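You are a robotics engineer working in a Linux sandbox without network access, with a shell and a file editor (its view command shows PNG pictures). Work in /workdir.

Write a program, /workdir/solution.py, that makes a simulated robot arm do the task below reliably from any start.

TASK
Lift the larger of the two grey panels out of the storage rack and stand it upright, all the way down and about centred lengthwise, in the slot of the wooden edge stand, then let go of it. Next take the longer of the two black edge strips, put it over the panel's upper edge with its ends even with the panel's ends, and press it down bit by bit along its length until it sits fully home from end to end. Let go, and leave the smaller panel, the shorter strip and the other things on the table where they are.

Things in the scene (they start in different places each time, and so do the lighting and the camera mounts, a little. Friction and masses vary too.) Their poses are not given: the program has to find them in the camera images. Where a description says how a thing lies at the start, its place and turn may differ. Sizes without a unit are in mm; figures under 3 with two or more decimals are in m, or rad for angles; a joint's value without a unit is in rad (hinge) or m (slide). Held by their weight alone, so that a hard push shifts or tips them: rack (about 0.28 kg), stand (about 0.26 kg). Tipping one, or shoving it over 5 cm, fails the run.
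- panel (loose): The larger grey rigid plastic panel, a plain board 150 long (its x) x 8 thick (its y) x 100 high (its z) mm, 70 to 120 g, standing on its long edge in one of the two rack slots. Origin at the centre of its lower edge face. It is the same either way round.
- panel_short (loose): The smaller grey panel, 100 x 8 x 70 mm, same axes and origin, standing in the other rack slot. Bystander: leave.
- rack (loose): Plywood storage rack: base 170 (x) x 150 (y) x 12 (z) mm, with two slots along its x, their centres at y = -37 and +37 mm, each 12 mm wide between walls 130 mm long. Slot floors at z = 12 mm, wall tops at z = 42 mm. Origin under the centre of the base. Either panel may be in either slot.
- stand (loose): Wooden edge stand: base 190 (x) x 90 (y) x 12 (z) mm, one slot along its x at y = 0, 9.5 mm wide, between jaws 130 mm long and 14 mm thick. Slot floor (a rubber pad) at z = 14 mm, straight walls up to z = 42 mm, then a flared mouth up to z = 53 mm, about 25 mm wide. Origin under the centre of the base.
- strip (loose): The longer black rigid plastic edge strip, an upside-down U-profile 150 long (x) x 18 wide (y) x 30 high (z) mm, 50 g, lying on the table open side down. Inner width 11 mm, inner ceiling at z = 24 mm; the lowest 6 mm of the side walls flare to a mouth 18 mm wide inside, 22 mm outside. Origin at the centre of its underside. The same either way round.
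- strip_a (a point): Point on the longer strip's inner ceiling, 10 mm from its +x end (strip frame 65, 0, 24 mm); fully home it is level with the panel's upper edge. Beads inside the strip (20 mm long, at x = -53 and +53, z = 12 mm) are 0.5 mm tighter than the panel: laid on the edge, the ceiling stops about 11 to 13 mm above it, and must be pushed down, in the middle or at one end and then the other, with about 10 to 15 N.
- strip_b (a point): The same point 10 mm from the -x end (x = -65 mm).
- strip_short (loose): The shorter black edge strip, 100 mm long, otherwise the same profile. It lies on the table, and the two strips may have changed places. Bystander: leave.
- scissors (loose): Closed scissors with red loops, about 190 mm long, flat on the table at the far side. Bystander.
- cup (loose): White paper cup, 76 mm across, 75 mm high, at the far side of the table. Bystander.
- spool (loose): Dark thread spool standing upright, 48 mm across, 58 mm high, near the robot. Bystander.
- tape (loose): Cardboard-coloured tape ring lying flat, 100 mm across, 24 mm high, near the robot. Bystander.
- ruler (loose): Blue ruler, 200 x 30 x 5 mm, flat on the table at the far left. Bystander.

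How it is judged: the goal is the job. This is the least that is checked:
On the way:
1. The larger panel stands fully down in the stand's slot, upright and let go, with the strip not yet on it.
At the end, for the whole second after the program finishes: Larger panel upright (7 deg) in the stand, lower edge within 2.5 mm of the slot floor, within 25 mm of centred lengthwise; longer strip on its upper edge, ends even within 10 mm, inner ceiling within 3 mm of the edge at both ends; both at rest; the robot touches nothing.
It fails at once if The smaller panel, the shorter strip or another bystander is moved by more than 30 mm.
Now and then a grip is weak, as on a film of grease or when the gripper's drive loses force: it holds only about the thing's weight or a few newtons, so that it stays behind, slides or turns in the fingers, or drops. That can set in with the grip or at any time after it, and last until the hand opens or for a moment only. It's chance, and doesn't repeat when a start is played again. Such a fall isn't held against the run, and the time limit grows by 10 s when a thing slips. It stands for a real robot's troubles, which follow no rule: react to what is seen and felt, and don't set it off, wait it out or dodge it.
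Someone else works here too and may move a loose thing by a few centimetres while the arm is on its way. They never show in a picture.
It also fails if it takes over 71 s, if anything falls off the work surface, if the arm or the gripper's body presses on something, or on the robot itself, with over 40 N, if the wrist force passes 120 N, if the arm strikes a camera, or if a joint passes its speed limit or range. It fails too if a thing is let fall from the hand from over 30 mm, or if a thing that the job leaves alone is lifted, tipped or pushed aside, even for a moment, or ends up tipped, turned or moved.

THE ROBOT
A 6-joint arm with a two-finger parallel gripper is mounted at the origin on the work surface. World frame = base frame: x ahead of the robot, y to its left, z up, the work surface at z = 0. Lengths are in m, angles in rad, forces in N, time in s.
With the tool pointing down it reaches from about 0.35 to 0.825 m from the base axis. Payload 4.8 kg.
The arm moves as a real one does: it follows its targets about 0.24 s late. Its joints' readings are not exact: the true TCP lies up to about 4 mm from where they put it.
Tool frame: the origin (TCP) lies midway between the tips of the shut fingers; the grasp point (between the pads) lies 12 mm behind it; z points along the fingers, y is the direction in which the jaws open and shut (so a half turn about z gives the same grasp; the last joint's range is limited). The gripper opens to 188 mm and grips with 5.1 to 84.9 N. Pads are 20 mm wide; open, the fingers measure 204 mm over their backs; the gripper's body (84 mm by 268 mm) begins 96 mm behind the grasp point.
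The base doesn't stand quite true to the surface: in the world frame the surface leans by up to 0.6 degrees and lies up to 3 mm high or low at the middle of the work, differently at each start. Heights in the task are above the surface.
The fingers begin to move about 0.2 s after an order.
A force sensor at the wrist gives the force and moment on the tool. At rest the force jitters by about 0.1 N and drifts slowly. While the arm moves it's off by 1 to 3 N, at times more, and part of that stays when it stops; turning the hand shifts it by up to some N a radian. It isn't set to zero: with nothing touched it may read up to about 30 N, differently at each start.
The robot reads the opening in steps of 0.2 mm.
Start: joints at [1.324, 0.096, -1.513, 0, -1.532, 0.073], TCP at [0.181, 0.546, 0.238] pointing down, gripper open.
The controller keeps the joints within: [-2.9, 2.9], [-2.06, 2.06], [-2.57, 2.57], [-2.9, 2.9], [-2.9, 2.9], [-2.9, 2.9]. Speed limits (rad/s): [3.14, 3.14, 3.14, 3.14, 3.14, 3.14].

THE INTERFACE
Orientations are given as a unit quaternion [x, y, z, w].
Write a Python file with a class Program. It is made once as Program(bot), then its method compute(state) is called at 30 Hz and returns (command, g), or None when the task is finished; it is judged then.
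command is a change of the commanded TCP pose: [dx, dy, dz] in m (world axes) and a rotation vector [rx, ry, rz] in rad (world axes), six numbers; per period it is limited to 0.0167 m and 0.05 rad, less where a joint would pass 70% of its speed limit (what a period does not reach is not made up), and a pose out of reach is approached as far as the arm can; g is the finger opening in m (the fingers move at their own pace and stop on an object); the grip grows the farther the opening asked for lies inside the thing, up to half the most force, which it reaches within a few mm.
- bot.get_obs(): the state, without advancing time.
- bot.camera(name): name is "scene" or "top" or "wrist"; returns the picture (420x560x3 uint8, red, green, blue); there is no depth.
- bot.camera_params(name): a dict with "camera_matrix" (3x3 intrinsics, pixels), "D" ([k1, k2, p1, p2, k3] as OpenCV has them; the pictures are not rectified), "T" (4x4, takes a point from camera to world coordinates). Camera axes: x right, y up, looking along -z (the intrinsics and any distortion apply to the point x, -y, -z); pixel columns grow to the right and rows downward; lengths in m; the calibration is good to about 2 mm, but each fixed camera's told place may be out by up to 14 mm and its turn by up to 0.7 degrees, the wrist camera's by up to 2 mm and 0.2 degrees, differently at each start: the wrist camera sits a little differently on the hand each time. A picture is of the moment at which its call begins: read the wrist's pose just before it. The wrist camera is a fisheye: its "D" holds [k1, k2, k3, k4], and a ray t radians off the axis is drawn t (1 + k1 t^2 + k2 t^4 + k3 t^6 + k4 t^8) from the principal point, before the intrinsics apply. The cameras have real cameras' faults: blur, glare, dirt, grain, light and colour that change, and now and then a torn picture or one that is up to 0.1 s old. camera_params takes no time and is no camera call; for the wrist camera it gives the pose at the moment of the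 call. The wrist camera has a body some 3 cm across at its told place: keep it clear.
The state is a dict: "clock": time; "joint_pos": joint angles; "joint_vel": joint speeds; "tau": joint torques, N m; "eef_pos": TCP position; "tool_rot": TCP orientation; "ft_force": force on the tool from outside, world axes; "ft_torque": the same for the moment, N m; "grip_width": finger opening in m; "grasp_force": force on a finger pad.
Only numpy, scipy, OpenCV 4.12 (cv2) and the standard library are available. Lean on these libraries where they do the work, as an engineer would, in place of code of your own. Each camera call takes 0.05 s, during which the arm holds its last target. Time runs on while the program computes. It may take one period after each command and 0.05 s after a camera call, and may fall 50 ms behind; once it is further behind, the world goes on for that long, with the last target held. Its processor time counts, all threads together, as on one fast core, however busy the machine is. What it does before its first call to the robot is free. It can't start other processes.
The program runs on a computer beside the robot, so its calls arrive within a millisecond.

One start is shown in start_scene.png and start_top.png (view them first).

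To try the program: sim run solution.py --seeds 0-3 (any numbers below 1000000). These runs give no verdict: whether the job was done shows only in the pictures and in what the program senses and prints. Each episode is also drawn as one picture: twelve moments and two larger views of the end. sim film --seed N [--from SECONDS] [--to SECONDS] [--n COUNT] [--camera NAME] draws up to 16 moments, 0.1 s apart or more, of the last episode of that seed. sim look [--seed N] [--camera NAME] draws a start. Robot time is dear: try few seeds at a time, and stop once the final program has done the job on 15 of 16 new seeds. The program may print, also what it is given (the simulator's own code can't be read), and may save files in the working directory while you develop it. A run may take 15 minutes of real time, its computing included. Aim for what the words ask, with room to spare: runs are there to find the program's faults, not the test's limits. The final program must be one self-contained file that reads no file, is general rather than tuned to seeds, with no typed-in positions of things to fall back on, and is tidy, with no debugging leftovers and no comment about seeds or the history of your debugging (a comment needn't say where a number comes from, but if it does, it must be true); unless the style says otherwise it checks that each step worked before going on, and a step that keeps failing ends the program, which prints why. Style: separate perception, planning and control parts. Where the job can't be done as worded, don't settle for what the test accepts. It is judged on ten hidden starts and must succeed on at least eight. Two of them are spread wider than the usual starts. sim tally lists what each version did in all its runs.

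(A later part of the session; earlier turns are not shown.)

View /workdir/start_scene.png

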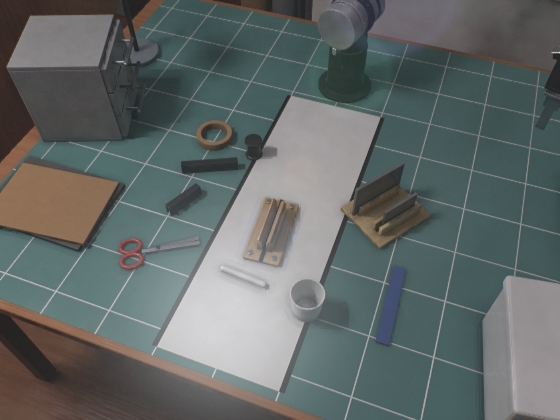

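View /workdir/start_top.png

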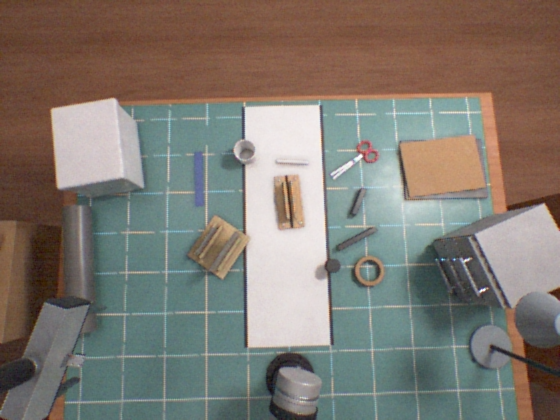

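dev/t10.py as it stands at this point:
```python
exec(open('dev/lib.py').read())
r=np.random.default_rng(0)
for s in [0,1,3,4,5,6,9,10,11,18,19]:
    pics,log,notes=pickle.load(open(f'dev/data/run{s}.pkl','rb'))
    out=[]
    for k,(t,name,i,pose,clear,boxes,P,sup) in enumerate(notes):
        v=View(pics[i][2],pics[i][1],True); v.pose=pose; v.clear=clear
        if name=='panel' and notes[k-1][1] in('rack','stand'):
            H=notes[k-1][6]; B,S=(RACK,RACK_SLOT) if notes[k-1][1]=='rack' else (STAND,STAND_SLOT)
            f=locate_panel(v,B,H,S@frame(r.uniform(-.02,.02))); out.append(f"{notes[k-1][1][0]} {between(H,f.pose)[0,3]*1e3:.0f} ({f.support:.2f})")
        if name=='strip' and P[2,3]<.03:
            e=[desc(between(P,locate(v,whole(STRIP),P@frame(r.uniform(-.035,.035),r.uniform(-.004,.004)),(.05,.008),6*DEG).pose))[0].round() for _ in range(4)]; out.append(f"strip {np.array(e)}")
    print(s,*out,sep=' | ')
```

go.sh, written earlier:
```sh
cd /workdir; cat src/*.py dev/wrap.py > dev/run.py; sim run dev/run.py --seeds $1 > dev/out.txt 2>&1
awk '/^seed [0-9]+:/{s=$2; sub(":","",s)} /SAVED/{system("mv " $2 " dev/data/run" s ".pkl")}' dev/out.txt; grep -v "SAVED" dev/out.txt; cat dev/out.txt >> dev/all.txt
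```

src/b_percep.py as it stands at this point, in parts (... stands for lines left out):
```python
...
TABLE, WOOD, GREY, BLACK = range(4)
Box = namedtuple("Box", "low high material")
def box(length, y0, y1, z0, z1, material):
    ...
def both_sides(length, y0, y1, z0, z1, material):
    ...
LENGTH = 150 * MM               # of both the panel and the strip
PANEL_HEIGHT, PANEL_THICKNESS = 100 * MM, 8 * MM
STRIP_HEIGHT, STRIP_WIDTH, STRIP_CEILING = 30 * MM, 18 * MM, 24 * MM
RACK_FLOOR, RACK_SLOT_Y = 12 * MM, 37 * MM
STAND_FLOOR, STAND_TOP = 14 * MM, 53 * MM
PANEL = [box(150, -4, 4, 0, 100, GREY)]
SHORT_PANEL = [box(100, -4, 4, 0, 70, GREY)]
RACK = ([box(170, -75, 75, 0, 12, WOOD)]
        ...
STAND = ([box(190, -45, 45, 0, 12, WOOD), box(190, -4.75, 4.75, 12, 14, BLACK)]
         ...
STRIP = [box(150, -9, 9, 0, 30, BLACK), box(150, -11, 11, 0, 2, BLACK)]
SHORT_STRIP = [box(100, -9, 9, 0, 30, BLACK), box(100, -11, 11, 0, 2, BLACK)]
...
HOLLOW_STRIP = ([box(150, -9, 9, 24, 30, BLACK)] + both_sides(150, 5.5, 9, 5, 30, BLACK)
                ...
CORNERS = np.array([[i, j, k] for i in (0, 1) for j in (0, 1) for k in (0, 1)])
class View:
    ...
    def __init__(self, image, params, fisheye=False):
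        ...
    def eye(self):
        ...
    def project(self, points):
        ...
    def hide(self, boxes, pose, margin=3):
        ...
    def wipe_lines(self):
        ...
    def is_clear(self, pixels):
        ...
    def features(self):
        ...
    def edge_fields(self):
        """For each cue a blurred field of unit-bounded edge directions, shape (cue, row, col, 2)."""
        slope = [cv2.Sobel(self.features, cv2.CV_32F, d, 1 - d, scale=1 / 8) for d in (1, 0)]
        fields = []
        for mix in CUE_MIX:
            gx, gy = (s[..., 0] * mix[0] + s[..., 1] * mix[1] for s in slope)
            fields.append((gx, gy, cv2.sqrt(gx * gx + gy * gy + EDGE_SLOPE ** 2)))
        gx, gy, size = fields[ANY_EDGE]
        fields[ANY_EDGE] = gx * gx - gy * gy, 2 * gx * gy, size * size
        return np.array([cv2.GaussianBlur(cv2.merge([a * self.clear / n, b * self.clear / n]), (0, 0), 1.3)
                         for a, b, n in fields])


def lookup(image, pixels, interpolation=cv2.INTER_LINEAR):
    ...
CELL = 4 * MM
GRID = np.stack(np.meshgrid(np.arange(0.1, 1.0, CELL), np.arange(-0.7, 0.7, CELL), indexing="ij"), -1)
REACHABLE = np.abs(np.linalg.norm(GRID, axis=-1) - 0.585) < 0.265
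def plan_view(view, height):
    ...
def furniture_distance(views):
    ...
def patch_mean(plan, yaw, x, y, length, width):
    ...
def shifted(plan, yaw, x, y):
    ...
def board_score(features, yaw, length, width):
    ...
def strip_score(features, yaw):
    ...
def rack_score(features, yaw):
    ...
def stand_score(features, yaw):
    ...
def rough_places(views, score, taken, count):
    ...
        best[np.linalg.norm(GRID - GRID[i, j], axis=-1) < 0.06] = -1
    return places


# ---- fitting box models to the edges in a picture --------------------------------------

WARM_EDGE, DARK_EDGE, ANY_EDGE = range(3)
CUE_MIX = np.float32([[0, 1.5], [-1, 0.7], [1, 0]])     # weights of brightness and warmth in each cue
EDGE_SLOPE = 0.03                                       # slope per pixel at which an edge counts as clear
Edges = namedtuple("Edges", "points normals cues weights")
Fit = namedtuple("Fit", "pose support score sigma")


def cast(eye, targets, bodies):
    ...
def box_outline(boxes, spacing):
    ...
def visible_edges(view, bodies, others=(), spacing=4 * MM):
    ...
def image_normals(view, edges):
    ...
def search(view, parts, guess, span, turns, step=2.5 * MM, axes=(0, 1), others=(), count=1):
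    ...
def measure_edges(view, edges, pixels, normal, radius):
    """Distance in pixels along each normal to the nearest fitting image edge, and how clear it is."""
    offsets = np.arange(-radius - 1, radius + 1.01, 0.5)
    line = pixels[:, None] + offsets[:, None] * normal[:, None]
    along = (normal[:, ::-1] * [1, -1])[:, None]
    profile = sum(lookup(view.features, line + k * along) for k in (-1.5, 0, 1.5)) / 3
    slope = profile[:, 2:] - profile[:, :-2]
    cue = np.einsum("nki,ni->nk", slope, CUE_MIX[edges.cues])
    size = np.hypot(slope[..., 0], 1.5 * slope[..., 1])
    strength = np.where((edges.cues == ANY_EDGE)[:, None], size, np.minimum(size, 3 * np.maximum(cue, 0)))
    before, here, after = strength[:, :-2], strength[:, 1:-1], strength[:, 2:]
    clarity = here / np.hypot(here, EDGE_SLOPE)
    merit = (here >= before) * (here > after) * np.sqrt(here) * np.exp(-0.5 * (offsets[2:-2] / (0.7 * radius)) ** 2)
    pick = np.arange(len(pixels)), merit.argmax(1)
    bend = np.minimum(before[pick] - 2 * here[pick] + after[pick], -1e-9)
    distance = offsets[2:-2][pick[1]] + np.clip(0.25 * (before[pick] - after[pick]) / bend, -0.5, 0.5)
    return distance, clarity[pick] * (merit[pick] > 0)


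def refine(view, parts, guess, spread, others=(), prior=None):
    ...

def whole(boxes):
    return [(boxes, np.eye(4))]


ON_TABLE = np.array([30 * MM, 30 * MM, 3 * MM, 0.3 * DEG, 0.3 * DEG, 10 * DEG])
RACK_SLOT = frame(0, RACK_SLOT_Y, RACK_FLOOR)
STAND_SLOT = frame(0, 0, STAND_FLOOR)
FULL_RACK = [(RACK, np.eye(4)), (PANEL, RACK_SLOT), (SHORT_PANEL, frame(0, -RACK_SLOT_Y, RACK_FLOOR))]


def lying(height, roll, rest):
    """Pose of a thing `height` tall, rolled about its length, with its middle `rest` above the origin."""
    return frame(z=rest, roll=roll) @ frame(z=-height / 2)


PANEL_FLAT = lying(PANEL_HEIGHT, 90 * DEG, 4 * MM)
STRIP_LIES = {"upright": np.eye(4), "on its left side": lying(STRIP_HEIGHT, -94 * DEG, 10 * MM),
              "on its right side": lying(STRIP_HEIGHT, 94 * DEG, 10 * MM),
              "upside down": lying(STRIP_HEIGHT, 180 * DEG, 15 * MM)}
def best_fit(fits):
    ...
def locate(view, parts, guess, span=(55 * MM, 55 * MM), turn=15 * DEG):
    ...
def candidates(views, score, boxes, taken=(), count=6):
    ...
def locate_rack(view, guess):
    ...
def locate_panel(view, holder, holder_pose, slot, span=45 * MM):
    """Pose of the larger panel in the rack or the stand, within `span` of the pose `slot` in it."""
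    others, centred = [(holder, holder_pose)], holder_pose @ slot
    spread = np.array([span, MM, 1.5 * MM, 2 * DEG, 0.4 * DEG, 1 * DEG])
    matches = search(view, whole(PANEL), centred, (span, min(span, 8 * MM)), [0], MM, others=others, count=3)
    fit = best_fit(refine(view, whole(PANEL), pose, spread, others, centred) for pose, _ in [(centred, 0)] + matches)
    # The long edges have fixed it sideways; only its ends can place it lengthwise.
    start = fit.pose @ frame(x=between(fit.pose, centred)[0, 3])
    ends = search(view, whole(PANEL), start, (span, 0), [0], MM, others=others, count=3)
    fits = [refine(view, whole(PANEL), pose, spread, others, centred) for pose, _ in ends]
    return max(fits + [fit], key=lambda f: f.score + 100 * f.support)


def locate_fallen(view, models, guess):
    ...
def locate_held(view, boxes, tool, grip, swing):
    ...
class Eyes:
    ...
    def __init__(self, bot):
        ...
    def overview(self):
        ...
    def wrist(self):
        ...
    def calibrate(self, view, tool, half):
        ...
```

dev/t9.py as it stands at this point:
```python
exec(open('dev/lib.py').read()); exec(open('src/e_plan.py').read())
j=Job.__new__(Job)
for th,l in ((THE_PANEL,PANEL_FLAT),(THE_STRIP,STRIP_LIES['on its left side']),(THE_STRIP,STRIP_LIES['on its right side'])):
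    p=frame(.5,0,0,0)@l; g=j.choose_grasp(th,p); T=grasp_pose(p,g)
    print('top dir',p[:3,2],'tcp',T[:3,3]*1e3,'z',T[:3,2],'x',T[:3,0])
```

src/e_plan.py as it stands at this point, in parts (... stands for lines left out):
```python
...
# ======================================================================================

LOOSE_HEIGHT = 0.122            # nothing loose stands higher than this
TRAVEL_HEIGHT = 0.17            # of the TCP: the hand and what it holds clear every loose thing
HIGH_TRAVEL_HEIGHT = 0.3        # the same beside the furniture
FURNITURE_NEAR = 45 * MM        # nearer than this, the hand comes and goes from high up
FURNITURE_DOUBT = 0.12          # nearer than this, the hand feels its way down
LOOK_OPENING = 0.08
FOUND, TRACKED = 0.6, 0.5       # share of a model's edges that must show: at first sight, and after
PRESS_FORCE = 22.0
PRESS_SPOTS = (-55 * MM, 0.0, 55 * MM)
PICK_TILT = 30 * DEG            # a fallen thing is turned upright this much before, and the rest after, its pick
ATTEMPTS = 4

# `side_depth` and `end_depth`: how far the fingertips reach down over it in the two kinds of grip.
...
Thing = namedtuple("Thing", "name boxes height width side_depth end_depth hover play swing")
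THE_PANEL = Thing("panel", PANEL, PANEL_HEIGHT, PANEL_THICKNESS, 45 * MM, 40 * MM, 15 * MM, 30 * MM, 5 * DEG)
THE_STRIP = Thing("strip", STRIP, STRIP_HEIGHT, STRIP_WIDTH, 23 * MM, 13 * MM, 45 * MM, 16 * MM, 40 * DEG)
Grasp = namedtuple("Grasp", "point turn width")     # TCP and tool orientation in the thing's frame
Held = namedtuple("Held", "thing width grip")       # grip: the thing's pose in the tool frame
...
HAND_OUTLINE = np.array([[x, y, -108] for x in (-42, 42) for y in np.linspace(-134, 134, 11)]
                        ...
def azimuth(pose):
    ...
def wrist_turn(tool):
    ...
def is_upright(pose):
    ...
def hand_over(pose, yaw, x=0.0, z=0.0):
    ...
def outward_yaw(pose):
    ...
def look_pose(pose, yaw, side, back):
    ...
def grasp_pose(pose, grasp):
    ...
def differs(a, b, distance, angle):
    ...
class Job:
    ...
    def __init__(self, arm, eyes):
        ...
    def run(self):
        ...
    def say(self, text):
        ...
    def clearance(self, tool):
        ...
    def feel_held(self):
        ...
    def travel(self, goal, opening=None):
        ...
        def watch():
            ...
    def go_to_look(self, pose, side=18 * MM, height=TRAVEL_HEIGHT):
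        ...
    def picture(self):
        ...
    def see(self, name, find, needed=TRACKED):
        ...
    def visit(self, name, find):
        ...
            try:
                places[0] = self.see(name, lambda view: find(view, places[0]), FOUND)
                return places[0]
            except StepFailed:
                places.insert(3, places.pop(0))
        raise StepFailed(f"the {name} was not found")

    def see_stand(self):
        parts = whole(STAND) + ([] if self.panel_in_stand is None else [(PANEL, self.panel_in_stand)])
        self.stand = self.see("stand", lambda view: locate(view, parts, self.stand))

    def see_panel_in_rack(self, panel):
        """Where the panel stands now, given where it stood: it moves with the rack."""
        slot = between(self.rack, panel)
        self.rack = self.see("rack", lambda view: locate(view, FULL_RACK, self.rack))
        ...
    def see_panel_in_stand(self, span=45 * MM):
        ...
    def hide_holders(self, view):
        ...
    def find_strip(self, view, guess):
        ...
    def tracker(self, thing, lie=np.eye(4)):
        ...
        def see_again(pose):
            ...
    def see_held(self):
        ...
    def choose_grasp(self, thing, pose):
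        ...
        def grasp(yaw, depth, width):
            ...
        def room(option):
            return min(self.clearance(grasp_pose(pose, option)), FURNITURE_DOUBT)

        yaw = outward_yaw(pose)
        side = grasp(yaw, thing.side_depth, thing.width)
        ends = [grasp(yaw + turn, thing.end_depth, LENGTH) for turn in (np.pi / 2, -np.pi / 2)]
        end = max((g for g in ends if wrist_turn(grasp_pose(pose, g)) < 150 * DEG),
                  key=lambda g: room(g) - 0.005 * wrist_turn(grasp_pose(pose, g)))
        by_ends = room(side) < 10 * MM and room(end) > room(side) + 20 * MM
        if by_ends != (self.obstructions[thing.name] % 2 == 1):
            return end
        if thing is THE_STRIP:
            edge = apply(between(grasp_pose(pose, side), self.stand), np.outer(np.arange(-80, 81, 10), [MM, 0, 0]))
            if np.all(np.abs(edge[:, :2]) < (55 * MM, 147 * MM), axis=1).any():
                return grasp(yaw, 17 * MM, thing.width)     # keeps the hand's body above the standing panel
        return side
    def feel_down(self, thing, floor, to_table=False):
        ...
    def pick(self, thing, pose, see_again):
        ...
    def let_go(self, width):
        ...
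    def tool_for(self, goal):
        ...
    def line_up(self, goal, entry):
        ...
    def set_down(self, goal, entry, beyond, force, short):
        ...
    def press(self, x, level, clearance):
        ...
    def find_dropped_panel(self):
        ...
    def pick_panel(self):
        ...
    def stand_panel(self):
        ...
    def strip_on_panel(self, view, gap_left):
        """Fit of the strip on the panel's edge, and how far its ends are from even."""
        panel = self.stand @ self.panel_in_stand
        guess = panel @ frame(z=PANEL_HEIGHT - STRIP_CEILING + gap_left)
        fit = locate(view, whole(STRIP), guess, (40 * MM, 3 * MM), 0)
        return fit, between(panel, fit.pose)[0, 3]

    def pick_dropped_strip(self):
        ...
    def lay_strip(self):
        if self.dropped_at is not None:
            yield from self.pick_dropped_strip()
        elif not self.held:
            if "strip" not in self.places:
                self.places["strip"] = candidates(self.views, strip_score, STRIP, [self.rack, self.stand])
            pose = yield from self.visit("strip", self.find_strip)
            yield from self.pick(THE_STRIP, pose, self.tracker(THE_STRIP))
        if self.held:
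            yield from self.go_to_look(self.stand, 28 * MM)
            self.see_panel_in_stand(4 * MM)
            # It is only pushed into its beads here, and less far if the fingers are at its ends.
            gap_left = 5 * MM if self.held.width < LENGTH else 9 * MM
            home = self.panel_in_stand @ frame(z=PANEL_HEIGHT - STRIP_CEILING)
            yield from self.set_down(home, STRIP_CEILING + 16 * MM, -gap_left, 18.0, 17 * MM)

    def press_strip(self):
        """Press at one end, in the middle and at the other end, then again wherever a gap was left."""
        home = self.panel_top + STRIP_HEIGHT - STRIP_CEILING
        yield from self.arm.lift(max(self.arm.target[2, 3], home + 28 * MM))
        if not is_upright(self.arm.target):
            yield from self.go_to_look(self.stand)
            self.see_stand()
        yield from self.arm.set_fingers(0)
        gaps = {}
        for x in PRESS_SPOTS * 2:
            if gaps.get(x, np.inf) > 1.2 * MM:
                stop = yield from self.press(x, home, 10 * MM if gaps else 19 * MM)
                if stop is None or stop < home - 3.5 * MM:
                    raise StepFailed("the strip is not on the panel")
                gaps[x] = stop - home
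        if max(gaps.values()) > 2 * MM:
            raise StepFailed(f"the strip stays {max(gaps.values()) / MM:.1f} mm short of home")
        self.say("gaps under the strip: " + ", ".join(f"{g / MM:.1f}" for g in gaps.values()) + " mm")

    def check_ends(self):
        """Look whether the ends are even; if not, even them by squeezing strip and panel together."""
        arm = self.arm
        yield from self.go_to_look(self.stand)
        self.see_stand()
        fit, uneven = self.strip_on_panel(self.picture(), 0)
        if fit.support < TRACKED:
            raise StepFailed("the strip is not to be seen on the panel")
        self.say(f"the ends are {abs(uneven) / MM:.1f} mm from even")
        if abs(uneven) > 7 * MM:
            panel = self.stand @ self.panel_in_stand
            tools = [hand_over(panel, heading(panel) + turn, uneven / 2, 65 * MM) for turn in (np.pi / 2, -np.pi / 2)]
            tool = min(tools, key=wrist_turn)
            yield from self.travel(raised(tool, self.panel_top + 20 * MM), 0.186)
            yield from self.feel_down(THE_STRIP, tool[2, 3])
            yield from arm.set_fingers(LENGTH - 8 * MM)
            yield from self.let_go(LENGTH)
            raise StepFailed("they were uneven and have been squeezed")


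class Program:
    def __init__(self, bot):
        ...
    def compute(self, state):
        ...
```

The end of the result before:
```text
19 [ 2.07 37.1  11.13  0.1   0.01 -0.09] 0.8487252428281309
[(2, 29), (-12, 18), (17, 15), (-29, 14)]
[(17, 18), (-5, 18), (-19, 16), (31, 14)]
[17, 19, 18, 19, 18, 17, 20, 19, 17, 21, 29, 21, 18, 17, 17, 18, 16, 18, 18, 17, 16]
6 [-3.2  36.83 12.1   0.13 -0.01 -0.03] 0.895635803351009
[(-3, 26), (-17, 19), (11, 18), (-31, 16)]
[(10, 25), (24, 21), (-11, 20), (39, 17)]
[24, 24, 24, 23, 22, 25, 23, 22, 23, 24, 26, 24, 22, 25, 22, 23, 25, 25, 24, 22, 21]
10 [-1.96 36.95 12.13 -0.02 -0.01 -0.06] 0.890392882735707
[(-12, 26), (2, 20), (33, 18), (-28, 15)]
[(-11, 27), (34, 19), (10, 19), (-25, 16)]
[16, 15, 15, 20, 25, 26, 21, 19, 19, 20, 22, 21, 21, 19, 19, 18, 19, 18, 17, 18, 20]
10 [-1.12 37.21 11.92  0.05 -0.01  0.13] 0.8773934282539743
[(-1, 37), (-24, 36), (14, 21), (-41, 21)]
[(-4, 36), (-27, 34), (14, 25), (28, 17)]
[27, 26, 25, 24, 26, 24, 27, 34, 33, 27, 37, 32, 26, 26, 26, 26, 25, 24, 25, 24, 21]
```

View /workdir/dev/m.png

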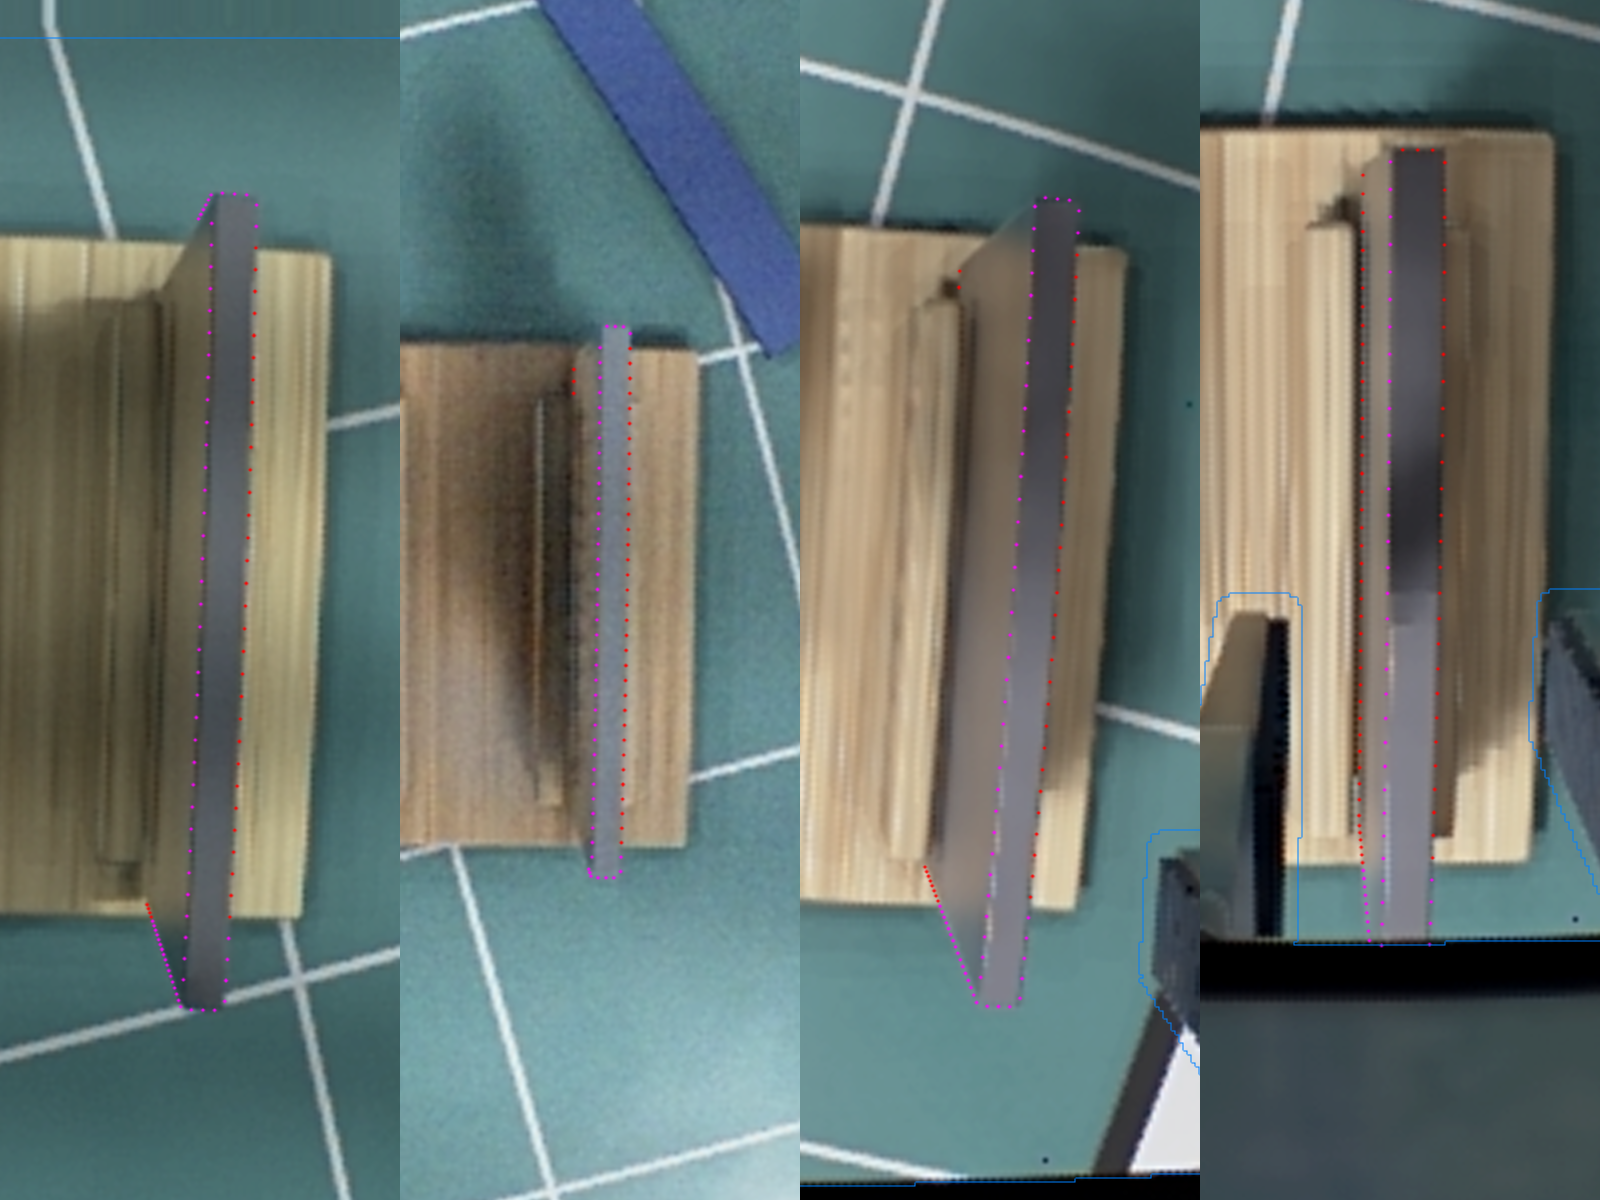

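```bash
cd /workdir; python3 - <<'E'
s=open('src/b_percep.py').read()
a=s.index("        fields = []\n"); b=s.index("        return np.array([cv2.GaussianBlur(cv2.merge([a *")
s=s[:a]+'''        fields = []
        for mix in CUE_MIX[:ANY_EDGE]:
            gx, gy = (s[..., 0] * mix[0] + s[..., 1] * mix[1] for s in slope)
            fields.append((gx, gy, cv2.sqrt(gx * gx + gy * gy + EDGE_SLOPE ** 2)))
        xx, xy, yy = ((slope[i] * slope[j]) @ CUE_MIX[ANY_EDGE] ** 2 for i, j in ((0, 0), (0, 1), (1, 1)))
        fields.append((xx - yy, 2 * xy, xx + yy + EDGE_SLOPE ** 2))
'''+s[b:]
s=s.replace("[[0, 1.5], [-1, 0.7], [1, 0]])     #","[[0, 1.5], [-1, 0.7], [1, 1.5]])   #")
s=s.replace("size = np.hypot(slope[..., 0], 1.5 * slope[..., 1])","size = np.linalg.norm(slope * CUE_MIX[ANY_EDGE], axis=-1)")
s=s.replace("key=lambda f: f.score + 100 * f.support)","key=lambda f: f.score + 100 * f.support - 0.3 * abs(between(centred, f.pose)[0, 3]) / MM)")
open('src/b_percep.py','w').write(s)
E
python3 dev/t10.py | cut -c1-330;  bash dev/go.sh 10,7 dev/inj_strip.py | awk '/INJECT/{p=1} /^seed/{p=0} p||/^seed|peaks/'
```

```text
0 | r -3 (0.63) | r -4 (0.77) | s 1 (0.82) | strip [0. 0. 0. 0.] | strip [-0. -0.  0.  0.] | s -32 (0.67)
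1 | strip [0. 0. 0. 0.] | strip [-0. -0. -0. -0.]
3 | r 0 (0.91) | r 7 (0.89) | s 0 (0.84) | strip [0. 0. 0. 0.] | strip [ 0. -0.  0.  0.] | s -1 (0.66)
4 | r 1 (0.87) | r 7 (0.89) | s 0 (0.96) | strip [0. 0. 0. 0.] | strip [0. 0. 0. 0.] | s 0 (0.71)
5 | r -3 (0.89) | r -1 (0.89) | s -1 (0.87) | strip [0. 0. 0. 0.] | strip [-0. -0.  0. -0.] | s 1 (0.62)
6 | r -3 (0.90) | r -5 (0.79) | s 0 (0.81) | strip [-8. -5. -8. -8.] | strip [0. 0. 0. 0.] | strip [-0.  0. -0. -0.] | s 1 (0.79)
9 | r 3 (0.89) | r -3 (0.86) | s 1 (0.88) | strip [0. 0. 0. 0.] | strip [0. 0. 0. 0.] | s -1 (0.90)
10 | r -2 (0.89) | r -5 (0.85) | r -10 (0.80) | r -15 (0.84) | r -1 (0.90) | r -10 (0.69) | r -24 (0.82) | r -1 (0.88) | r -5 (0.84) | r -14 (0.83) | r -2 (0.86) | r 6 (0.79) | r -1 (0.88) | r -23 (0.81) | r -2 (0.87) | r -2 (0.87) | r -5 (0.87) | r -2 (0.80) | r -15 (0.85) | r -1 (0.88)
11 | r 12 (0.70) | r 4 (0.79) | s -1 (0.83) | strip [0. 0. 0. 0.] | strip [-0. -0. -0. -0.] | s -0 (0.87)
18 | r -3 (0.85) | r -5 (0.78) | r -3 (0.86) | r 9 (0.74) | s -0 (0.93) | strip [0. 0. 0. 0.] | strip [-0. -0.  0.  0.] | s -0 (0.72)
19 | r 2 (0.85) | r -3 (0.86) | s -0 (0.86) | strip [0. 0. 0. 0.] | strip [ 0. -0. -0. -0.] | s 0 (0.85)
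seed 10: ran (57.98 s, 4.79 s of it while the program computed)
  peaks (forces smoothed over 0.04 s; joint_speed as a share of its limit): {'wrist_N': 31.63, 'joint_speed': 0.37}
    INJECT drop 26.8417
     27.4 s  laying the strip: the strip has dropped from the fingers
        28.8 strip  [527.81 124.48 105.37  10.43   0.1   -0.06] sup 0.14 sc -4 [ 3.6  15.18  2.99]
        28.8 fallen [ 521.96 -295.7     4.37   43.96   -0.     -0.01] sup 0.64 sc 66 [0.77 0.33 2.58]
        31.3 hollow [ 518.63 -287.15    5.49   44.24   -0.      0.02] sup 0.86 sc 89 [0.67 0.4  1.97]
        31.3 hollow [ 528.93 -302.69   15.25   44.34   -0.    -94.06] sup 0.61 sc 56 [0.5  0.35 1.72]
        31.3 hollow [ 518.73 -288.12   14.88   44.83   -0.01   93.99] sup 0.43 sc 15 [0.84 0.74 2.56]
        31.3 hollow [ 520.56 -282.65   35.03   44.23   -0.   -179.97] sup 0.66 sc 72 [1.13 0.44 2.55]
        33.0 hollow [ 518.18 -287.83    2.48   44.13   -0.      0.08] sup 0.82 sc 85 [0.99 0.64 2.64]
        33.0 hollow [ 529.44 -303.67   15.27   43.96   -0.    -94.02] sup 0.57 sc 43 [0.67 0.61 2.15]
        33.0 hollow [ 503.45 -276.41   15.3    44.16   -0.     93.96] sup 0.66 sc 69 [0.42 0.37 1.53]
        33.0 hollow [ 520.73 -288.08   33.07   44.16   -0.01 -179.91] sup 0.64 sc 68 [1.71 0.61 2.78]
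     33.0 s  the strip lies upright
        35.0 strip  [ 518.1  -287.9     3.12   44.23   -0.01    0.12] sup 0.79 sc 59 [0.91 0.18 2.03]
        36.5 lower lim 8.0 floor 11.8 at 13.1 free [-0.1  -0.06 -0.37]
        37.7 held   [  -0.02   -0.17    7.32   -0.06   -0.01 -180.  ] sup 0.76 sc 27 [0.59 0.18 0.95]
        40.7 stand  [490.98 117.16   2.66  12.65   0.15   0.25] sup 0.90 sc 108 [0.35 0.28 1.21]
        40.7 panel  [490.99 117.22  17.08  12.44   0.17   0.24] sup 0.88 sc 47 [0.7  0.83 1.11]
        40.7 slip   [  -0.36   -0.03   18.88   -0.03   -0.42 -179.99] sup 0.96 sc 43 [0.62 0.21 2.65]
     40.7 s  the strip has slipped in the fingers
        42.0 held   [  -0.34    0.04   18.75   -0.03   -0.43 -179.99] sup 0.96 sc 42 [0.4  0.17 0.94]
        42.0 stand  [490.74 117.54   2.96  12.52   0.15   0.25] sup 0.91 sc 61 [0.42 0.28 1.62]
        43.8 lower lim 18.0 floor 118.8 at 121.0 free [ 0.03 -0.48  7.71]
     44.3 s  laying the strip: done
        47.5 lower lim 22.0 floor 112.5 at 126.6 contact [-8.59 -1.25 25.54]
        50.0 lower lim 22.0 floor 112.5 at 124.8 contact [-1.6   0.55 25.15]
        52.2 lower lim 22.0 floor 112.5 at 124.5 contact [-1.59  0.48 24.3 ]
        54.7 lower lim 22.0 floor 112.5 at 124.8 contact [-7.77 -1.4  28.22]
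     55.2 s  gaps under the strip: 0.3, 0.3, 0.1 mm
     55.2 s  pressing the strip: done
        56.4 stand  [489.85 117.18   3.19  12.82   0.05   0.26] sup 0.57 sc 49 [0.45 0.24 1.12]
        56.4 strip  [492.04 116.81  92.73  12.66   0.07   0.24] sup 0.91 sc 53 [0.44 0.22 1.23]
     56.4 s  the ends are 2.0 mm from even
     56.4 s  checking its ends: done
    JOINTS [-0.59 -0.27 -2.06 -0.01 -1.53 -1.32] [ 1.33  0.38 -1.31  0.   -1.12  0.49]
seed 7: ran (56.17 s, 4.18 s of it while the program computed)
  peaks (forces smoothed over 0.04 s; joint_speed as a share of its limit): {'wrist_N': 27.45, 'joint_speed': 0.41}
    INJECT drop 27.7417
     28.4 s  laying the strip: the strip has dropped from the fingers
        29.6 strip  [514.63 -89.73 101.52  20.29  -0.09   0.17] sup 0.52 sc 19 [0.7  0.69 2.23]
        29.6 fallen [ 541.21 -222.09    4.94   10.64   -0.     -0.  ] sup 0.86 sc 86 [0.78 0.37 2.36]
        31.7 hollow [ 541.7  -221.9     2.9    10.56   -0.01   -0.07] sup 0.88 sc 94 [0.56 0.42 1.83]
        31.7 hollow [ 542.76 -239.79   16.63   10.09    0.    -94.03] sup 0.57 sc 47 [0.58 0.44 1.91]
        31.7 hollow [ 537.8  -201.4    22.36   10.53    0.02   93.98] sup 0.62 sc 55 [0.41 0.44 1.57]
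        31.7 hollow [ 544.27 -219.26   34.25   10.57   -0.    179.93] sup 0.67 sc 74 [1.25 0.48 2.45]
        33.3 hollow [ 541.03 -221.98    2.06   10.83   -0.01    0.06] sup 0.92 sc 101 [0.63 0.44 1.93]
        33.3 hollow [ 544.8  -242.61   21.63   10.78    0.02  -93.98] sup 0.75 sc 81 [0.37 0.4  1.44]
        33.3 hollow [ 535.85 -204.65   15.84   10.64    0.     94.  ] sup 0.56 sc 46 [0.48 0.39 1.74]
        33.3 hollow [ 544.47 -223.66   34.03   10.89    0.   -179.91] sup 0.68 sc 76 [1.28 0.48 2.46]
     33.3 s  the strip lies upright
        35.2 strip  [ 541.45 -221.94    1.85   10.72   -0.03    0.09] sup 0.91 sc 74 [0.52 0.19 2.  ]
        36.6 lower lim 8.0 floor 16.2 at 17.7 free [-0.36  0.23 -0.2 ]
        37.8 held   [  0.18   0.01  13.28  -0.     0.01 180.  ] sup 0.96 sc 41 [0.39 0.17 0.93]
        39.8 stand  [518.94 -89.18  -0.28  20.09  -0.08   0.01] sup 0.93 sc 115 [0.33 0.27 1.15]
        39.8 panel  [518.78 -89.21  14.94  20.08  -0.05   0.02] sup 0.94 sc 52 [0.74 0.85 1.34]
        39.8 held   [  0.09   0.04  13.41   0.02   0.01 179.99] sup 0.93 sc 38 [0.38 0.18 0.95]
        41.0 held   [  0.1    0.04  13.64   0.02   0.01 179.98] sup 0.92 sc 39 [0.4  0.18 0.95]
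        41.0 stand  [519.09 -88.77   0.07  20.08  -0.09   0.01] sup 0.92 sc 63 [0.38 0.3  1.71]
        42.7 lower lim 18.0 floor 111.2 at 114.6 free [-0.03  0.23 10.45]
     43.2 s  laying the strip: done
        46.5 lower lim 22.0 floor 110.6 at 123.1 contact [-6.38  1.16 25.99]
        48.8 lower lim 22.0 floor 110.6 at 122.8 contact [-1.03 -0.06 24.82]
        51.1 lower lim 22.0 floor 110.6 at 123.2 contact [-1.08  0.95 25.7 ]
     51.6 s  gaps under the strip: 0.5, 0.2, 0.6 mm
     51.6 s  pressing the strip: done
        53.1 stand  [515.19 -89.86  -0.41  19.88  -0.1   -0.  ] sup 0.49 sc 35 [0.43 0.26 1.16]
        53.1 stand  [515.25 -89.83  -0.43  19.88  -0.12   0.01] sup 0.50 sc 35 [0.44 0.26 1.19]
     53.1 s  checking its ends: the stand is not to be seen where it should be
        54.5 stand  [515.21 -89.92  -0.16  19.84  -0.11   0.  ] sup 0.55 sc 42 [0.44 0.26 1.19]
        54.5 strip  [516.3  -89.92  91.77  19.97  -0.07   0.01] sup 0.94 sc 56 [0.42 0.18 1.25]
     54.5 s  the ends are 1.3 mm from even
     54.5 s  checking its ends: done
    JOINTS [-0.49 -0.13 -1.93 -0.01 -1.53 -0.73] [ 1.32  0.33 -1.5   0.   -1.12  1.  ]
seed 7 drawn, picture: /workdir/pics/film_32_7.png
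seed 10 drawn, picture: /workdir/pics/film_32_10.png
```

```bash
cd /workdir; python3 - <<'E'
s=open('src/e_plan.py').read()
s=s.replace('''    def see_stand(self):
        parts = whole(STAND) + ([] if self.panel_in_stand is None else [(PANEL, self.panel_in_stand)])
''','''    def see_stand(self, with_strip=False):
        parts = whole(STAND)
        if self.panel_in_stand is not None:
            parts.append((PANEL, self.panel_in_stand))
        if with_strip:
            parts.append((STRIP, self.panel_in_stand @ STRIP_HOME))
''')
s=s.replace('''            yield from self.go_to_look(self.stand)
            self.see_stand()
''','''            yield from self.go_to_look(self.stand)
            self.see_stand(with_strip=True)
''')
s=s.replace('''        yield from self.go_to_look(self.stand)
        self.see_stand()
''','''        yield from self.go_to_look(self.stand)
        self.see_stand(with_strip=True)
''')
s=s.replace("guess = panel @ frame(z=PANEL_HEIGHT - STRIP_CEILING + gap_left)","guess = panel @ STRIP_HOME @ frame(z=gap_left)")
s=s.replace('''            home = self.panel_in_stand @ frame(z=PANEL_HEIGHT - STRIP_CEILING)
            yield from self.set_down(home,''','''            yield from self.set_down(self.panel_in_stand @ STRIP_HOME,''')
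s=s.replace('''                return grasp(yaw, 17 * MM, thing.width)     # keeps the hand's body above the standing panel
''','''                # The hand's body is over the standing panel and has to stay above it.
                lowest = self.panel_top + 3.5 * MM - BODY_HEIGHT
                top = pose[2, 3] + self.height_error + thing.height
                return grasp(yaw, min(thing.side_depth, top - lowest), thing.width)
''')
s=s.replace("LOOK_OPENING = 0.08\n","BODY_HEIGHT = 108 * MM          # of the underside of the hand's body above the TCP\nLOOK_OPENING = 0.08\n")
open('src/e_plan.py','w').write(s)
s=open('src/b_percep.py').read()
s=s.replace("STAND_SLOT = frame(0, 0, STAND_FLOOR)\n","STAND_SLOT = frame(0, 0, STAND_FLOOR)\nSTRIP_HOME = frame(0, 0, PANEL_HEIGHT - STRIP_CEILING)\n")
open('src/b_percep.py','w').write(s)
E
sed "s/>0.135/>0.163/" dev/inj_strip.py > dev/inj_strip2.py
cat > dev/inj_misc.py <<'E'

_init=Job.__init__
def _i(s,*a):
    _init(s,*a); s.obstructions['panel']=1
Job.__init__=_i
_sd=Job.set_down
def _s(s,goal,*a):
    if s.held.thing is THE_STRIP: goal=goal@frame(x=0.014); print('INJECT uneven')
    yield from _sd(s,goal,*a)
Job.set_down=_s
E
bash dev/go.sh 10,7 dev/inj_strip2.py | awk '/INJECT/{p=1} /^seed/{p=0} p||/^seed|peaks/'; bash dev/go.sh 6 dev/inj_misc.py
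```

```text
seed 10: ran (70.78 s, 6.57 s of it while the program computed)
  peaks (forces smoothed over 0.04 s; joint_speed as a share of its limit): {'wrist_N': 31.56, 'joint_speed': 0.38}
    INJECT drop 26.7417
     27.4 s  laying the strip: the strip has dropped from the fingers
        28.8 strip  [490.34 121.31 105.57  12.62   0.1   -0.02] sup 0.31 sc -3 [1.23 3.54 2.97]
        28.8 fallen [ 488.17 -261.5     6.34   40.34   -0.      0.09] sup 0.87 sc 92 [1.01 0.43 2.43]
        31.4 hollow [ 487.52 -261.9     5.45   40.69   -0.      0.06] sup 0.86 sc 90 [0.84 0.5  2.27]
        31.4 hollow [ 497.11 -278.09   16.77   40.61   -0.01  -93.87] sup 0.62 sc 59 [0.53 0.37 1.77]
        31.4 hollow [ 474.61 -250.36   17.35   38.47    0.     94.1 ] sup 0.44 sc 18 [0.94 0.7  2.84]
        31.4 hollow [ 487.53 -259.34   36.13   40.59   -0.   -179.94] sup 0.73 sc 86 [1.11 0.46 2.41]
        33.2 hollow [ 487.07 -262.95    3.24   40.44   -0.01    0.18] sup 0.92 sc 100 [0.59 0.42 1.82]
        33.2 hollow [ 500.67 -279.45   23.52   40.42    0.02  -93.9 ] sup 0.72 sc 73 [0.41 0.4  1.47]
        33.2 hollow [ 476.45 -247.72   16.24   40.41   -0.     94.05] sup 0.59 sc 52 [0.53 0.4  1.92]
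        33.2 hollow [ 490.4  -263.01   35.08   40.45   -0.   -179.81] sup 0.67 sc 74 [1.54 0.5  2.63]
     33.2 s  the strip lies upright
        35.2 strip  [ 487.03 -262.79    3.38   40.53   -0.02    0.2 ] sup 0.83 sc 64 [0.5  0.18 1.93]
        36.7 lower lim 8.0 floor 11.9 at 13.3 free [ 0.19  0.16 -0.28]
        37.9 slip   [   1.04    0.     21.57   -0.02    2.33 -179.99] sup 0.81 sc 44 [0.26 0.21 3.02]
     37.9 s  the strip has slipped in the fingers
        38.7 lower lim 6.0 floor 12.1 at 13.9 free [ 0.62 -0.62 -0.32]
     39.3 s  laying the strip: the strip did not come along
        41.4 strip  [490.08 121.29 105.57  12.66   0.1   -0.02] sup 0.29 sc -5 [1.29 3.54 2.97]
        41.4 fallen [ 488.2  -261.91    5.99   40.47   -0.      0.09] sup 0.88 sc 93 [1.04 0.44 2.47]
        43.8 hollow [ 487.6  -262.48    5.32   40.52   -0.02    0.13] sup 0.86 sc 89 [0.82 0.49 2.23]
        43.8 hollow [ 497.21 -278.34   16.83   40.8    -0.    -93.88] sup 0.64 sc 64 [0.45 0.35 1.59]
        43.8 hollow [ 478.93 -248.19   17.07   42.89   -0.01   94.1 ] sup 0.45 sc 20 [0.45 0.52 1.75]
        43.8 hollow [ 488.14 -259.14   36.49   40.63   -0.01 -179.92] sup 0.72 sc 85 [1.06 0.46 2.41]
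        45.4 hollow [ 487.28 -263.1     2.97   40.5    -0.01    0.18] sup 0.92 sc 101 [0.59 0.42 1.82]
        45.4 hollow [ 500.97 -279.45   23.14   40.49    0.02  -93.9 ] sup 0.70 sc 70 [0.42 0.41 1.51]
        45.4 hollow [ 472.64 -251.02   14.08   40.41   -0.02   94.08] sup 0.61 sc 56 [0.51 0.37 1.73]
        45.4 hollow [ 490.41 -263.28   34.67   40.55   -0.01 -179.81] sup 0.67 sc 73 [1.28 0.48 2.53]
     45.4 s  the strip lies upright
        47.4 strip  [ 487.33 -263.01    3.69   40.49   -0.01    0.27] sup 0.88 sc 71 [0.6  0.19 1.92]
        49.0 lower lim 8.0 floor 12.2 at 13.5 free [ 0.14 -0.17 -0.26]
        50.1 held   [  -0.31   -0.14    7.25   -0.04   -0.   -180.  ] sup 0.91 sc 36 [0.39 0.18 0.95]
        53.2 stand  [490.96 117.2    2.61  12.73   0.13   0.1 ] sup 0.77 sc 84 [0.34 0.28 1.02]
        53.2 panel  [491.01 117.02  17.23  12.56   0.14   0.08] sup 0.65 sc 28 [0.69 0.57 1.1 ]
        53.2 slip   [  -0.07    0.05   14.38    0.      0.21 -179.99] sup 0.94 sc 40 [0.62 0.22 2.77]
     53.2 s  the strip has slipped in the fingers
        54.7 held   [  -0.06    0.08   14.2    -0.02    0.21 -179.98] sup 0.94 sc 39 [0.4  0.18 0.94]
        54.7 stand  [490.66 117.44   2.31  12.51   0.14   0.1 ] sup 0.92 sc 64 [0.41 0.28 1.58]
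        56.5 lower lim 18.0 floor 113.7 at 114.4 free [ 0.58 -0.22  1.01]
        56.5 stand  [490.64 117.33   1.71  12.58   0.14   0.11] sup 0.89 sc 59 [0.4  0.27 1.37]
     57.1 s  laying the strip: done
        60.3 lower lim 22.0 floor 112.4 at 126.6 contact [-7.73 -2.15 25.74]
        62.8 lower lim 22.0 floor 112.4 at 124.8 contact [-1.52  0.08 25.47]
        65.0 lower lim 22.0 floor 112.4 at 124.5 contact [-2.02  0.26 24.7 ]
        67.5 lower lim 22.0 floor 112.4 at 124.8 contact [-7.91 -1.11 27.98]
     68.0 s  gaps under the strip: 0.4, 0.4, 0.1 mm
     68.0 s  pressing the strip: done
        69.2 stand  [490.34 117.12   1.12  12.73   0.28   0.16] sup 0.84 sc 110 [0.41 0.25 1.06]
        69.2 strip  [491.36 117.    91.67  12.62   0.3    0.14] sup 0.83 sc 45 [0.53 0.26 1.42]
     69.2 s  the ends are 0.5 mm from even
     69.2 s  checking its ends: done
    WEAKFORCE (37.3, 2) (51.9, 6) (56.4, 6) 234
    JOINTS [-0.59 -0.27 -2.06 -0.01 -1.53 -1.29] [ 1.33  0.31 -1.47  0.   -1.1   0.49]
seed 7: ran (78.52 s, 7.82 s of it while the program computed)
  peaks (forces smoothed over 0.04 s; joint_speed as a share of its limit): {'wrist_N': 25.34, 'joint_speed': 0.45}
    INJECT drop 27.7417
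        28.8 stand  [518.88 -89.25   0.69  20.12  -0.02   0.06] sup 0.91 sc 119 [0.34 0.27 0.96]
        28.8 panel  [518.82 -89.23  16.13  20.11   0.02   0.06] sup 0.94 sc 58 [0.64 0.86 0.9 ]
     28.8 s  laying the strip: the strip has dropped from the fingers
        30.9 strip  [515.63 -93.61 102.52  20.18   0.02   0.07] sup 0.59 sc 35 [0.78 0.25 2.21]
        30.9 fallen [ 531.99 -213.8     6.3    15.51   -0.      0.04] sup 0.70 sc 64 [0.92 0.65 2.61]
        33.4 hollow [ 527.6  -214.71    7.09   15.44   -0.      0.08] sup 0.66 sc 54 [1.17 0.67 2.78]
        33.4 hollow [ 537.55 -223.71   15.09   15.41   -0.01  -93.95] sup 0.66 sc 68 [0.39 0.33 1.5 ]
        33.4 hollow [ 529.73 -196.05   14.45   15.47   -0.01   94.02] sup 0.90 sc 110 [0.33 0.33 1.29]
        33.4 hollow [ 534.13 -203.19   35.71   15.42   -0.   -179.99] sup 0.48 sc 30 [1.59 0.46 2.78]
        35.0 hollow [ 534.21 -209.49    7.52   15.77    0.      0.03] sup 0.56 sc 39 [0.83 0.62 2.29]
        35.0 hollow [ 540.48 -227.76   21.37   15.8     0.01  -93.99] sup 0.77 sc 85 [0.53 0.44 1.74]
        35.0 hollow [ 529.14 -197.53   13.98   15.98   -0.01   94.05] sup 0.73 sc 82 [0.37 0.39 1.49]
        35.0 hollow [ 536.76 -220.35   36.63   15.44   -0.   -179.97] sup 0.44 sc 21 [1.15 0.47 2.63]
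     35.0 s  the strip lies on its right side
        38.7 hollow [ 530.93 -197.76   12.59   15.63    0.     94.06] sup 0.62 sc 58 [0.26 0.31 0.82]
        41.1 lower lim 8.0 floor 1.4 at 7.1 contact [-2.51 -1.85  9.15]
        42.5 slip   [ 30.54  -0.01 -26.93  89.98   0.   -99.64] sup 0.72 sc 50 [2.34 0.3  3.43]
     42.5 s  the strip has slipped in the fingers
        43.3 lower lim 6.0 floor 7.0 at 9.1 free [ 0.13 -0.09 -0.07]
     43.9 s  laying the strip: the strip did not come along
        47.3 strip  [514.6  -94.07 103.71  20.17   0.02   0.06] sup 0.58 sc 33 [0.85 0.27 2.27]
        47.3 fallen [ 532.85 -215.      6.28   15.54   -0.      0.04] sup 0.71 sc 66 [0.84 0.64 2.51]
        49.5 hollow [ 533.4  -214.92    5.97   15.58   -0.01    0.08] sup 0.65 sc 54 [0.82 0.57 2.34]
        49.5 hollow [ 538.33 -224.91   15.13   15.42   -0.01  -93.96] sup 0.67 sc 70 [0.38 0.32 1.45]
        49.5 hollow [ 530.56 -197.28   14.58   15.55   -0.     94.02] sup 0.90 sc 110 [0.32 0.33 1.28]
        49.5 hollow [ 535.08 -204.44   35.72   15.45   -0.   -179.98] sup 0.48 sc 29 [1.71 0.47 2.81]
        51.2 hollow [ 531.51 -211.4     6.22   15.79   -0.      0.03] sup 0.54 sc 33 [0.87 0.73 2.73]
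        51.2 hollow [ 541.64 -229.07   21.84   15.9     0.01  -93.98] sup 0.80 sc 91 [0.46 0.41 1.58]
        51.2 hollow [ 530.32 -198.68   13.09   15.04   -0.02   94.05] sup 0.73 sc 82 [0.35 0.37 1.37]
        51.2 hollow [ 534.98 -222.08   36.31   15.96   -0.   -179.95] sup 0.44 sc 20 [1.48 0.51 2.9 ]
     51.2 s  the strip lies on its right side
        54.8 hollow [ 531.89 -198.96   12.33   15.6    -0.02   94.07] sup 0.65 sc 65 [0.26 0.3  0.83]
        57.2 lower lim 8.0 floor 1.2 at 7.1 contact [-2.17 -1.59 10.04]
        58.6 slip   [  24.44   -0.04    6.64   89.91    0.02 -101.26] sup 0.84 sc 69 [1.08 0.28 1.71]
     58.6 s  the strip has slipped in the fingers
        59.5 lower lim 6.0 floor 7.0 at 9.0 free [-0.38 -0.01 -0.36]
     60.0 s  laying the strip: the strip did not come along
        63.5 strip  [514.66 -94.09 103.8   20.12   0.02   0.06] sup 0.58 sc 33 [0.81 0.26 2.22]
        63.5 fallen [ 535.1  -211.19    4.88   15.73    0.      0.03] sup 0.67 sc 68 [0.47 0.45 1.93]
        65.8 hollow [ 534.65 -215.54    4.47   15.71   -0.      0.06] sup 0.68 sc 59 [0.76 0.58 2.33]
        65.8 hollow [ 539.48 -225.44   14.41   15.68   -0.01  -93.96] sup 0.66 sc 66 [0.37 0.33 1.44]
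        65.8 hollow [ 531.64 -197.84   13.91   15.71    0.     94.01] sup 0.90 sc 109 [0.33 0.34 1.29]
        65.8 hollow [ 535.58 -205.26   34.29   15.61    0.    180.  ] sup 0.48 sc 29 [1.3  0.47 2.71]
        67.5 hollow [ 532.82 -211.07    4.07   16.01   -0.      0.03] sup 0.56 sc 37 [0.83 0.66 2.55]
        67.5 hollow [ 540.03 -228.44   14.79   16.03   -0.01  -93.99] sup 0.78 sc 85 [0.37 0.39 1.39]
        67.5 hollow [ 530.86 -198.62   12.34   15.89   -0.01   94.06] sup 0.74 sc 86 [0.34 0.36 1.33]
        67.5 hollow [ 538.98 -221.68   34.56   15.89   -0.   -179.96] sup 0.44 sc 21 [1.33 0.46 2.75]
     67.5 s  the strip lies on its right side
        71.1 hollow [ 532.79 -199.41   12.33   15.87   -0.01   94.07] sup 0.65 sc 64 [0.28 0.3  0.86]
        73.5 lower lim 8.0 floor 1.2 at 7.1 contact [-3.18 -1.4   9.01]
        74.9 slip   [  21.29   -0.01   12.77   90.      0.   -111.26] sup 0.74 sc 36 [1.98 0.3  3.95]
     74.9 s  the strip has slipped in the fingers
        75.7 lower lim 6.0 floor 7.0 at 9.0 free [-0.06 -0.02 -0.28]
     76.2 s  laying the strip: the strip did not come along
     77.2 s  giving up: laying the strip failed 4 times
    WEAKFORCE (7.9, 22) (12.1, 22) (73.9, 5) 247
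    JOINTS [-0.59 -0.15 -1.87 -0.01 -1.86 -2.49] [ 1.32  0.68 -1.19  0.4  -1.13  1.  ]
seed 7 drawn, picture: /workdir/pics/film_34_7.png
seed 10 drawn, picture: /workdir/pics/film_34_10.png
seed 6: ran (58.93 s, 2.8 s of it while the program computed)
  peaks (forces smoothed over 0.04 s; joint_speed as a share of its limit): {'wrist_N': 26.34, 'joint_speed': 0.44}
  printed:
         4.1 rack   [581.6  392.75   5.02 164.43  -0.05   0.01] sup 0.72 sc 151 [0.43 0.28 1.41]
         4.1 panel  [574.67 356.39  17.36 164.43  -0.07  -0.07] sup 0.90 sc 55 [0.86 0.88 1.36]
         8.3 rack   [582.28 393.76   6.15 164.37  -0.04  -0.1 ] sup 0.74 sc 112 [0.34 0.29 0.91]
         8.3 panel  [576.57 357.28  18.47 164.3   -0.04  -0.42] sup 0.91 sc 63 [0.53 0.76 0.73]
         9.9 lower lim 8.0 floor 78.5 at 79.9 free [-0.29  0.28 -0.34]
        11.3 held   [  0.26   0.01  60.83  89.99  -0.   179.48] sup 0.87 sc 55 [0.34 0.29 0.92]
        16.1 stand  [540.1  113.37   3.51 -18.     0.01   0.09] sup 0.86 sc 131 [0.35 0.2  1.01]
        16.1 held   [ -0.08   0.01  61.23  89.95  -0.   179.36] sup 0.88 sc 56 [0.35 0.29 0.93]
        17.2 held   [  0.1    0.03  61.29  89.94  -0.   179.4 ] sup 0.78 sc 45 [0.37 0.29 0.94]
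        17.2 stand  [539.73 113.01   5.11 -17.87  -0.     0.11] sup 0.92 sc 82 [0.35 0.26 1.02]
        19.5 lower lim 7.0 floor 70.4 at 83.5 contact [0.74 0.2  9.  ]
        23.0 stand  [540.02 114.76   4.09 -17.9    0.07   0.32] sup 0.84 sc 138 [0.36 0.21 1.1 ]
        23.0 panel  [539.91 114.62  19.07 -17.85   0.1    0.36] sup 0.85 sc 51 [0.74 0.86 1.2 ]
        25.2 lower lim 22.0 floor 106.1 at 119.0 contact [-4.04  1.1  25.99]
     25.7 s  standing the panel: done
        28.3 strip  [ 481.29 -213.38    4.08  -27.4    -0.      0.02] sup 0.78 sc 47 [1.43 0.26 2.62]
        28.3 short  [ 474.75 -210.03    4.36  -27.37   -0.      0.04] sup 0.77 sc 33 [1.25 0.31 2.76]
        29.8 strip  [ 476.03 -210.68    5.5   -27.47    0.03    0.06] sup 0.91 sc 72 [0.52 0.2  2.1 ]
        31.4 lower lim 8.0 floor 13.4 at 15.0 free [-0.42  0.14 -0.52]
        32.6 held   [ -0.32  -0.03   7.34  -0.04  -0.03 179.99] sup 0.94 sc 38 [0.36 0.18 0.93]
        35.1 stand  [538.81 114.67   5.02 -17.91   0.21   0.31] sup 0.92 sc 88 [0.36 0.29 1.09]
        35.1 panel  [538.84 114.49  19.9  -17.94   0.24   0.32] sup 0.95 sc 33 [0.69 0.94 1.13]
    INJECT uneven
        35.1 held   [ -0.42  -0.05   7.58  -0.05  -0.04 179.98] sup 0.96 sc 39 [0.34 0.18 0.94]
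        36.5 held   [ -0.37  -0.02   7.74  -0.04  -0.05 179.97] sup 0.93 sc 38 [0.36 0.18 0.93]
        36.5 stand  [538.83 114.85   3.94 -18.01   0.2    0.31] sup 0.94 sc 45 [0.61 0.32 1.54]
        38.2 lower lim 18.0 floor 108.5 at 111.7 free [0.1  0.05 9.57]
     38.7 s  laying the strip: done
        42.0 lower lim 22.0 floor 113.0 at 125.6 contact [-6.12  1.82 24.69]
        44.4 lower lim 22.0 floor 113.0 at 125.2 contact [-0.98  0.77 24.25]
        46.7 lower lim 22.0 floor 113.0 at 124.9 contact [-1.44 -0.05 24.09]
     47.3 s  gaps under the strip: 0.6, 0.2, -0.1 mm
     47.3 s  pressing the strip: done
        48.8 stand  [537.11 115.6    3.67 -18.03   0.21   0.38] sup 0.83 sc 105 [0.51 0.22 1.2 ]
        48.8 strip  [551.47 110.12  95.76 -17.95   0.24   0.41] sup 0.92 sc 55 [0.4  0.19 1.18]
     48.8 s  the ends are 14.9 mm from even
        53.0 lower lim 8.0 floor 83.5 at 85.0 free [ 0.06  0.09 -0.15]
     54.1 s  checking its ends: they were uneven and have been squeezed
        57.3 stand  [541.44 113.61   3.19 -18.06   0.3    0.19] sup 0.87 sc 112 [0.41 0.24 1.08]
        57.3 strip  [543.18 112.73  95.78 -18.26   0.34   0.2 ] sup 0.93 sc 56 [0.48 0.18 1.42]
     57.3 s  the ends are 1.4 mm from even
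     57.3 s  checking its ends: done
    JOINTS [-0.36 -0.13 -1.94 -0.01 -1.7  -1.03] [ 1.33  0.43 -1.07  0.01 -1.1   2.46]
seed 6 drawn, picture: /workdir/pics/film_35_6.png
1 run
```

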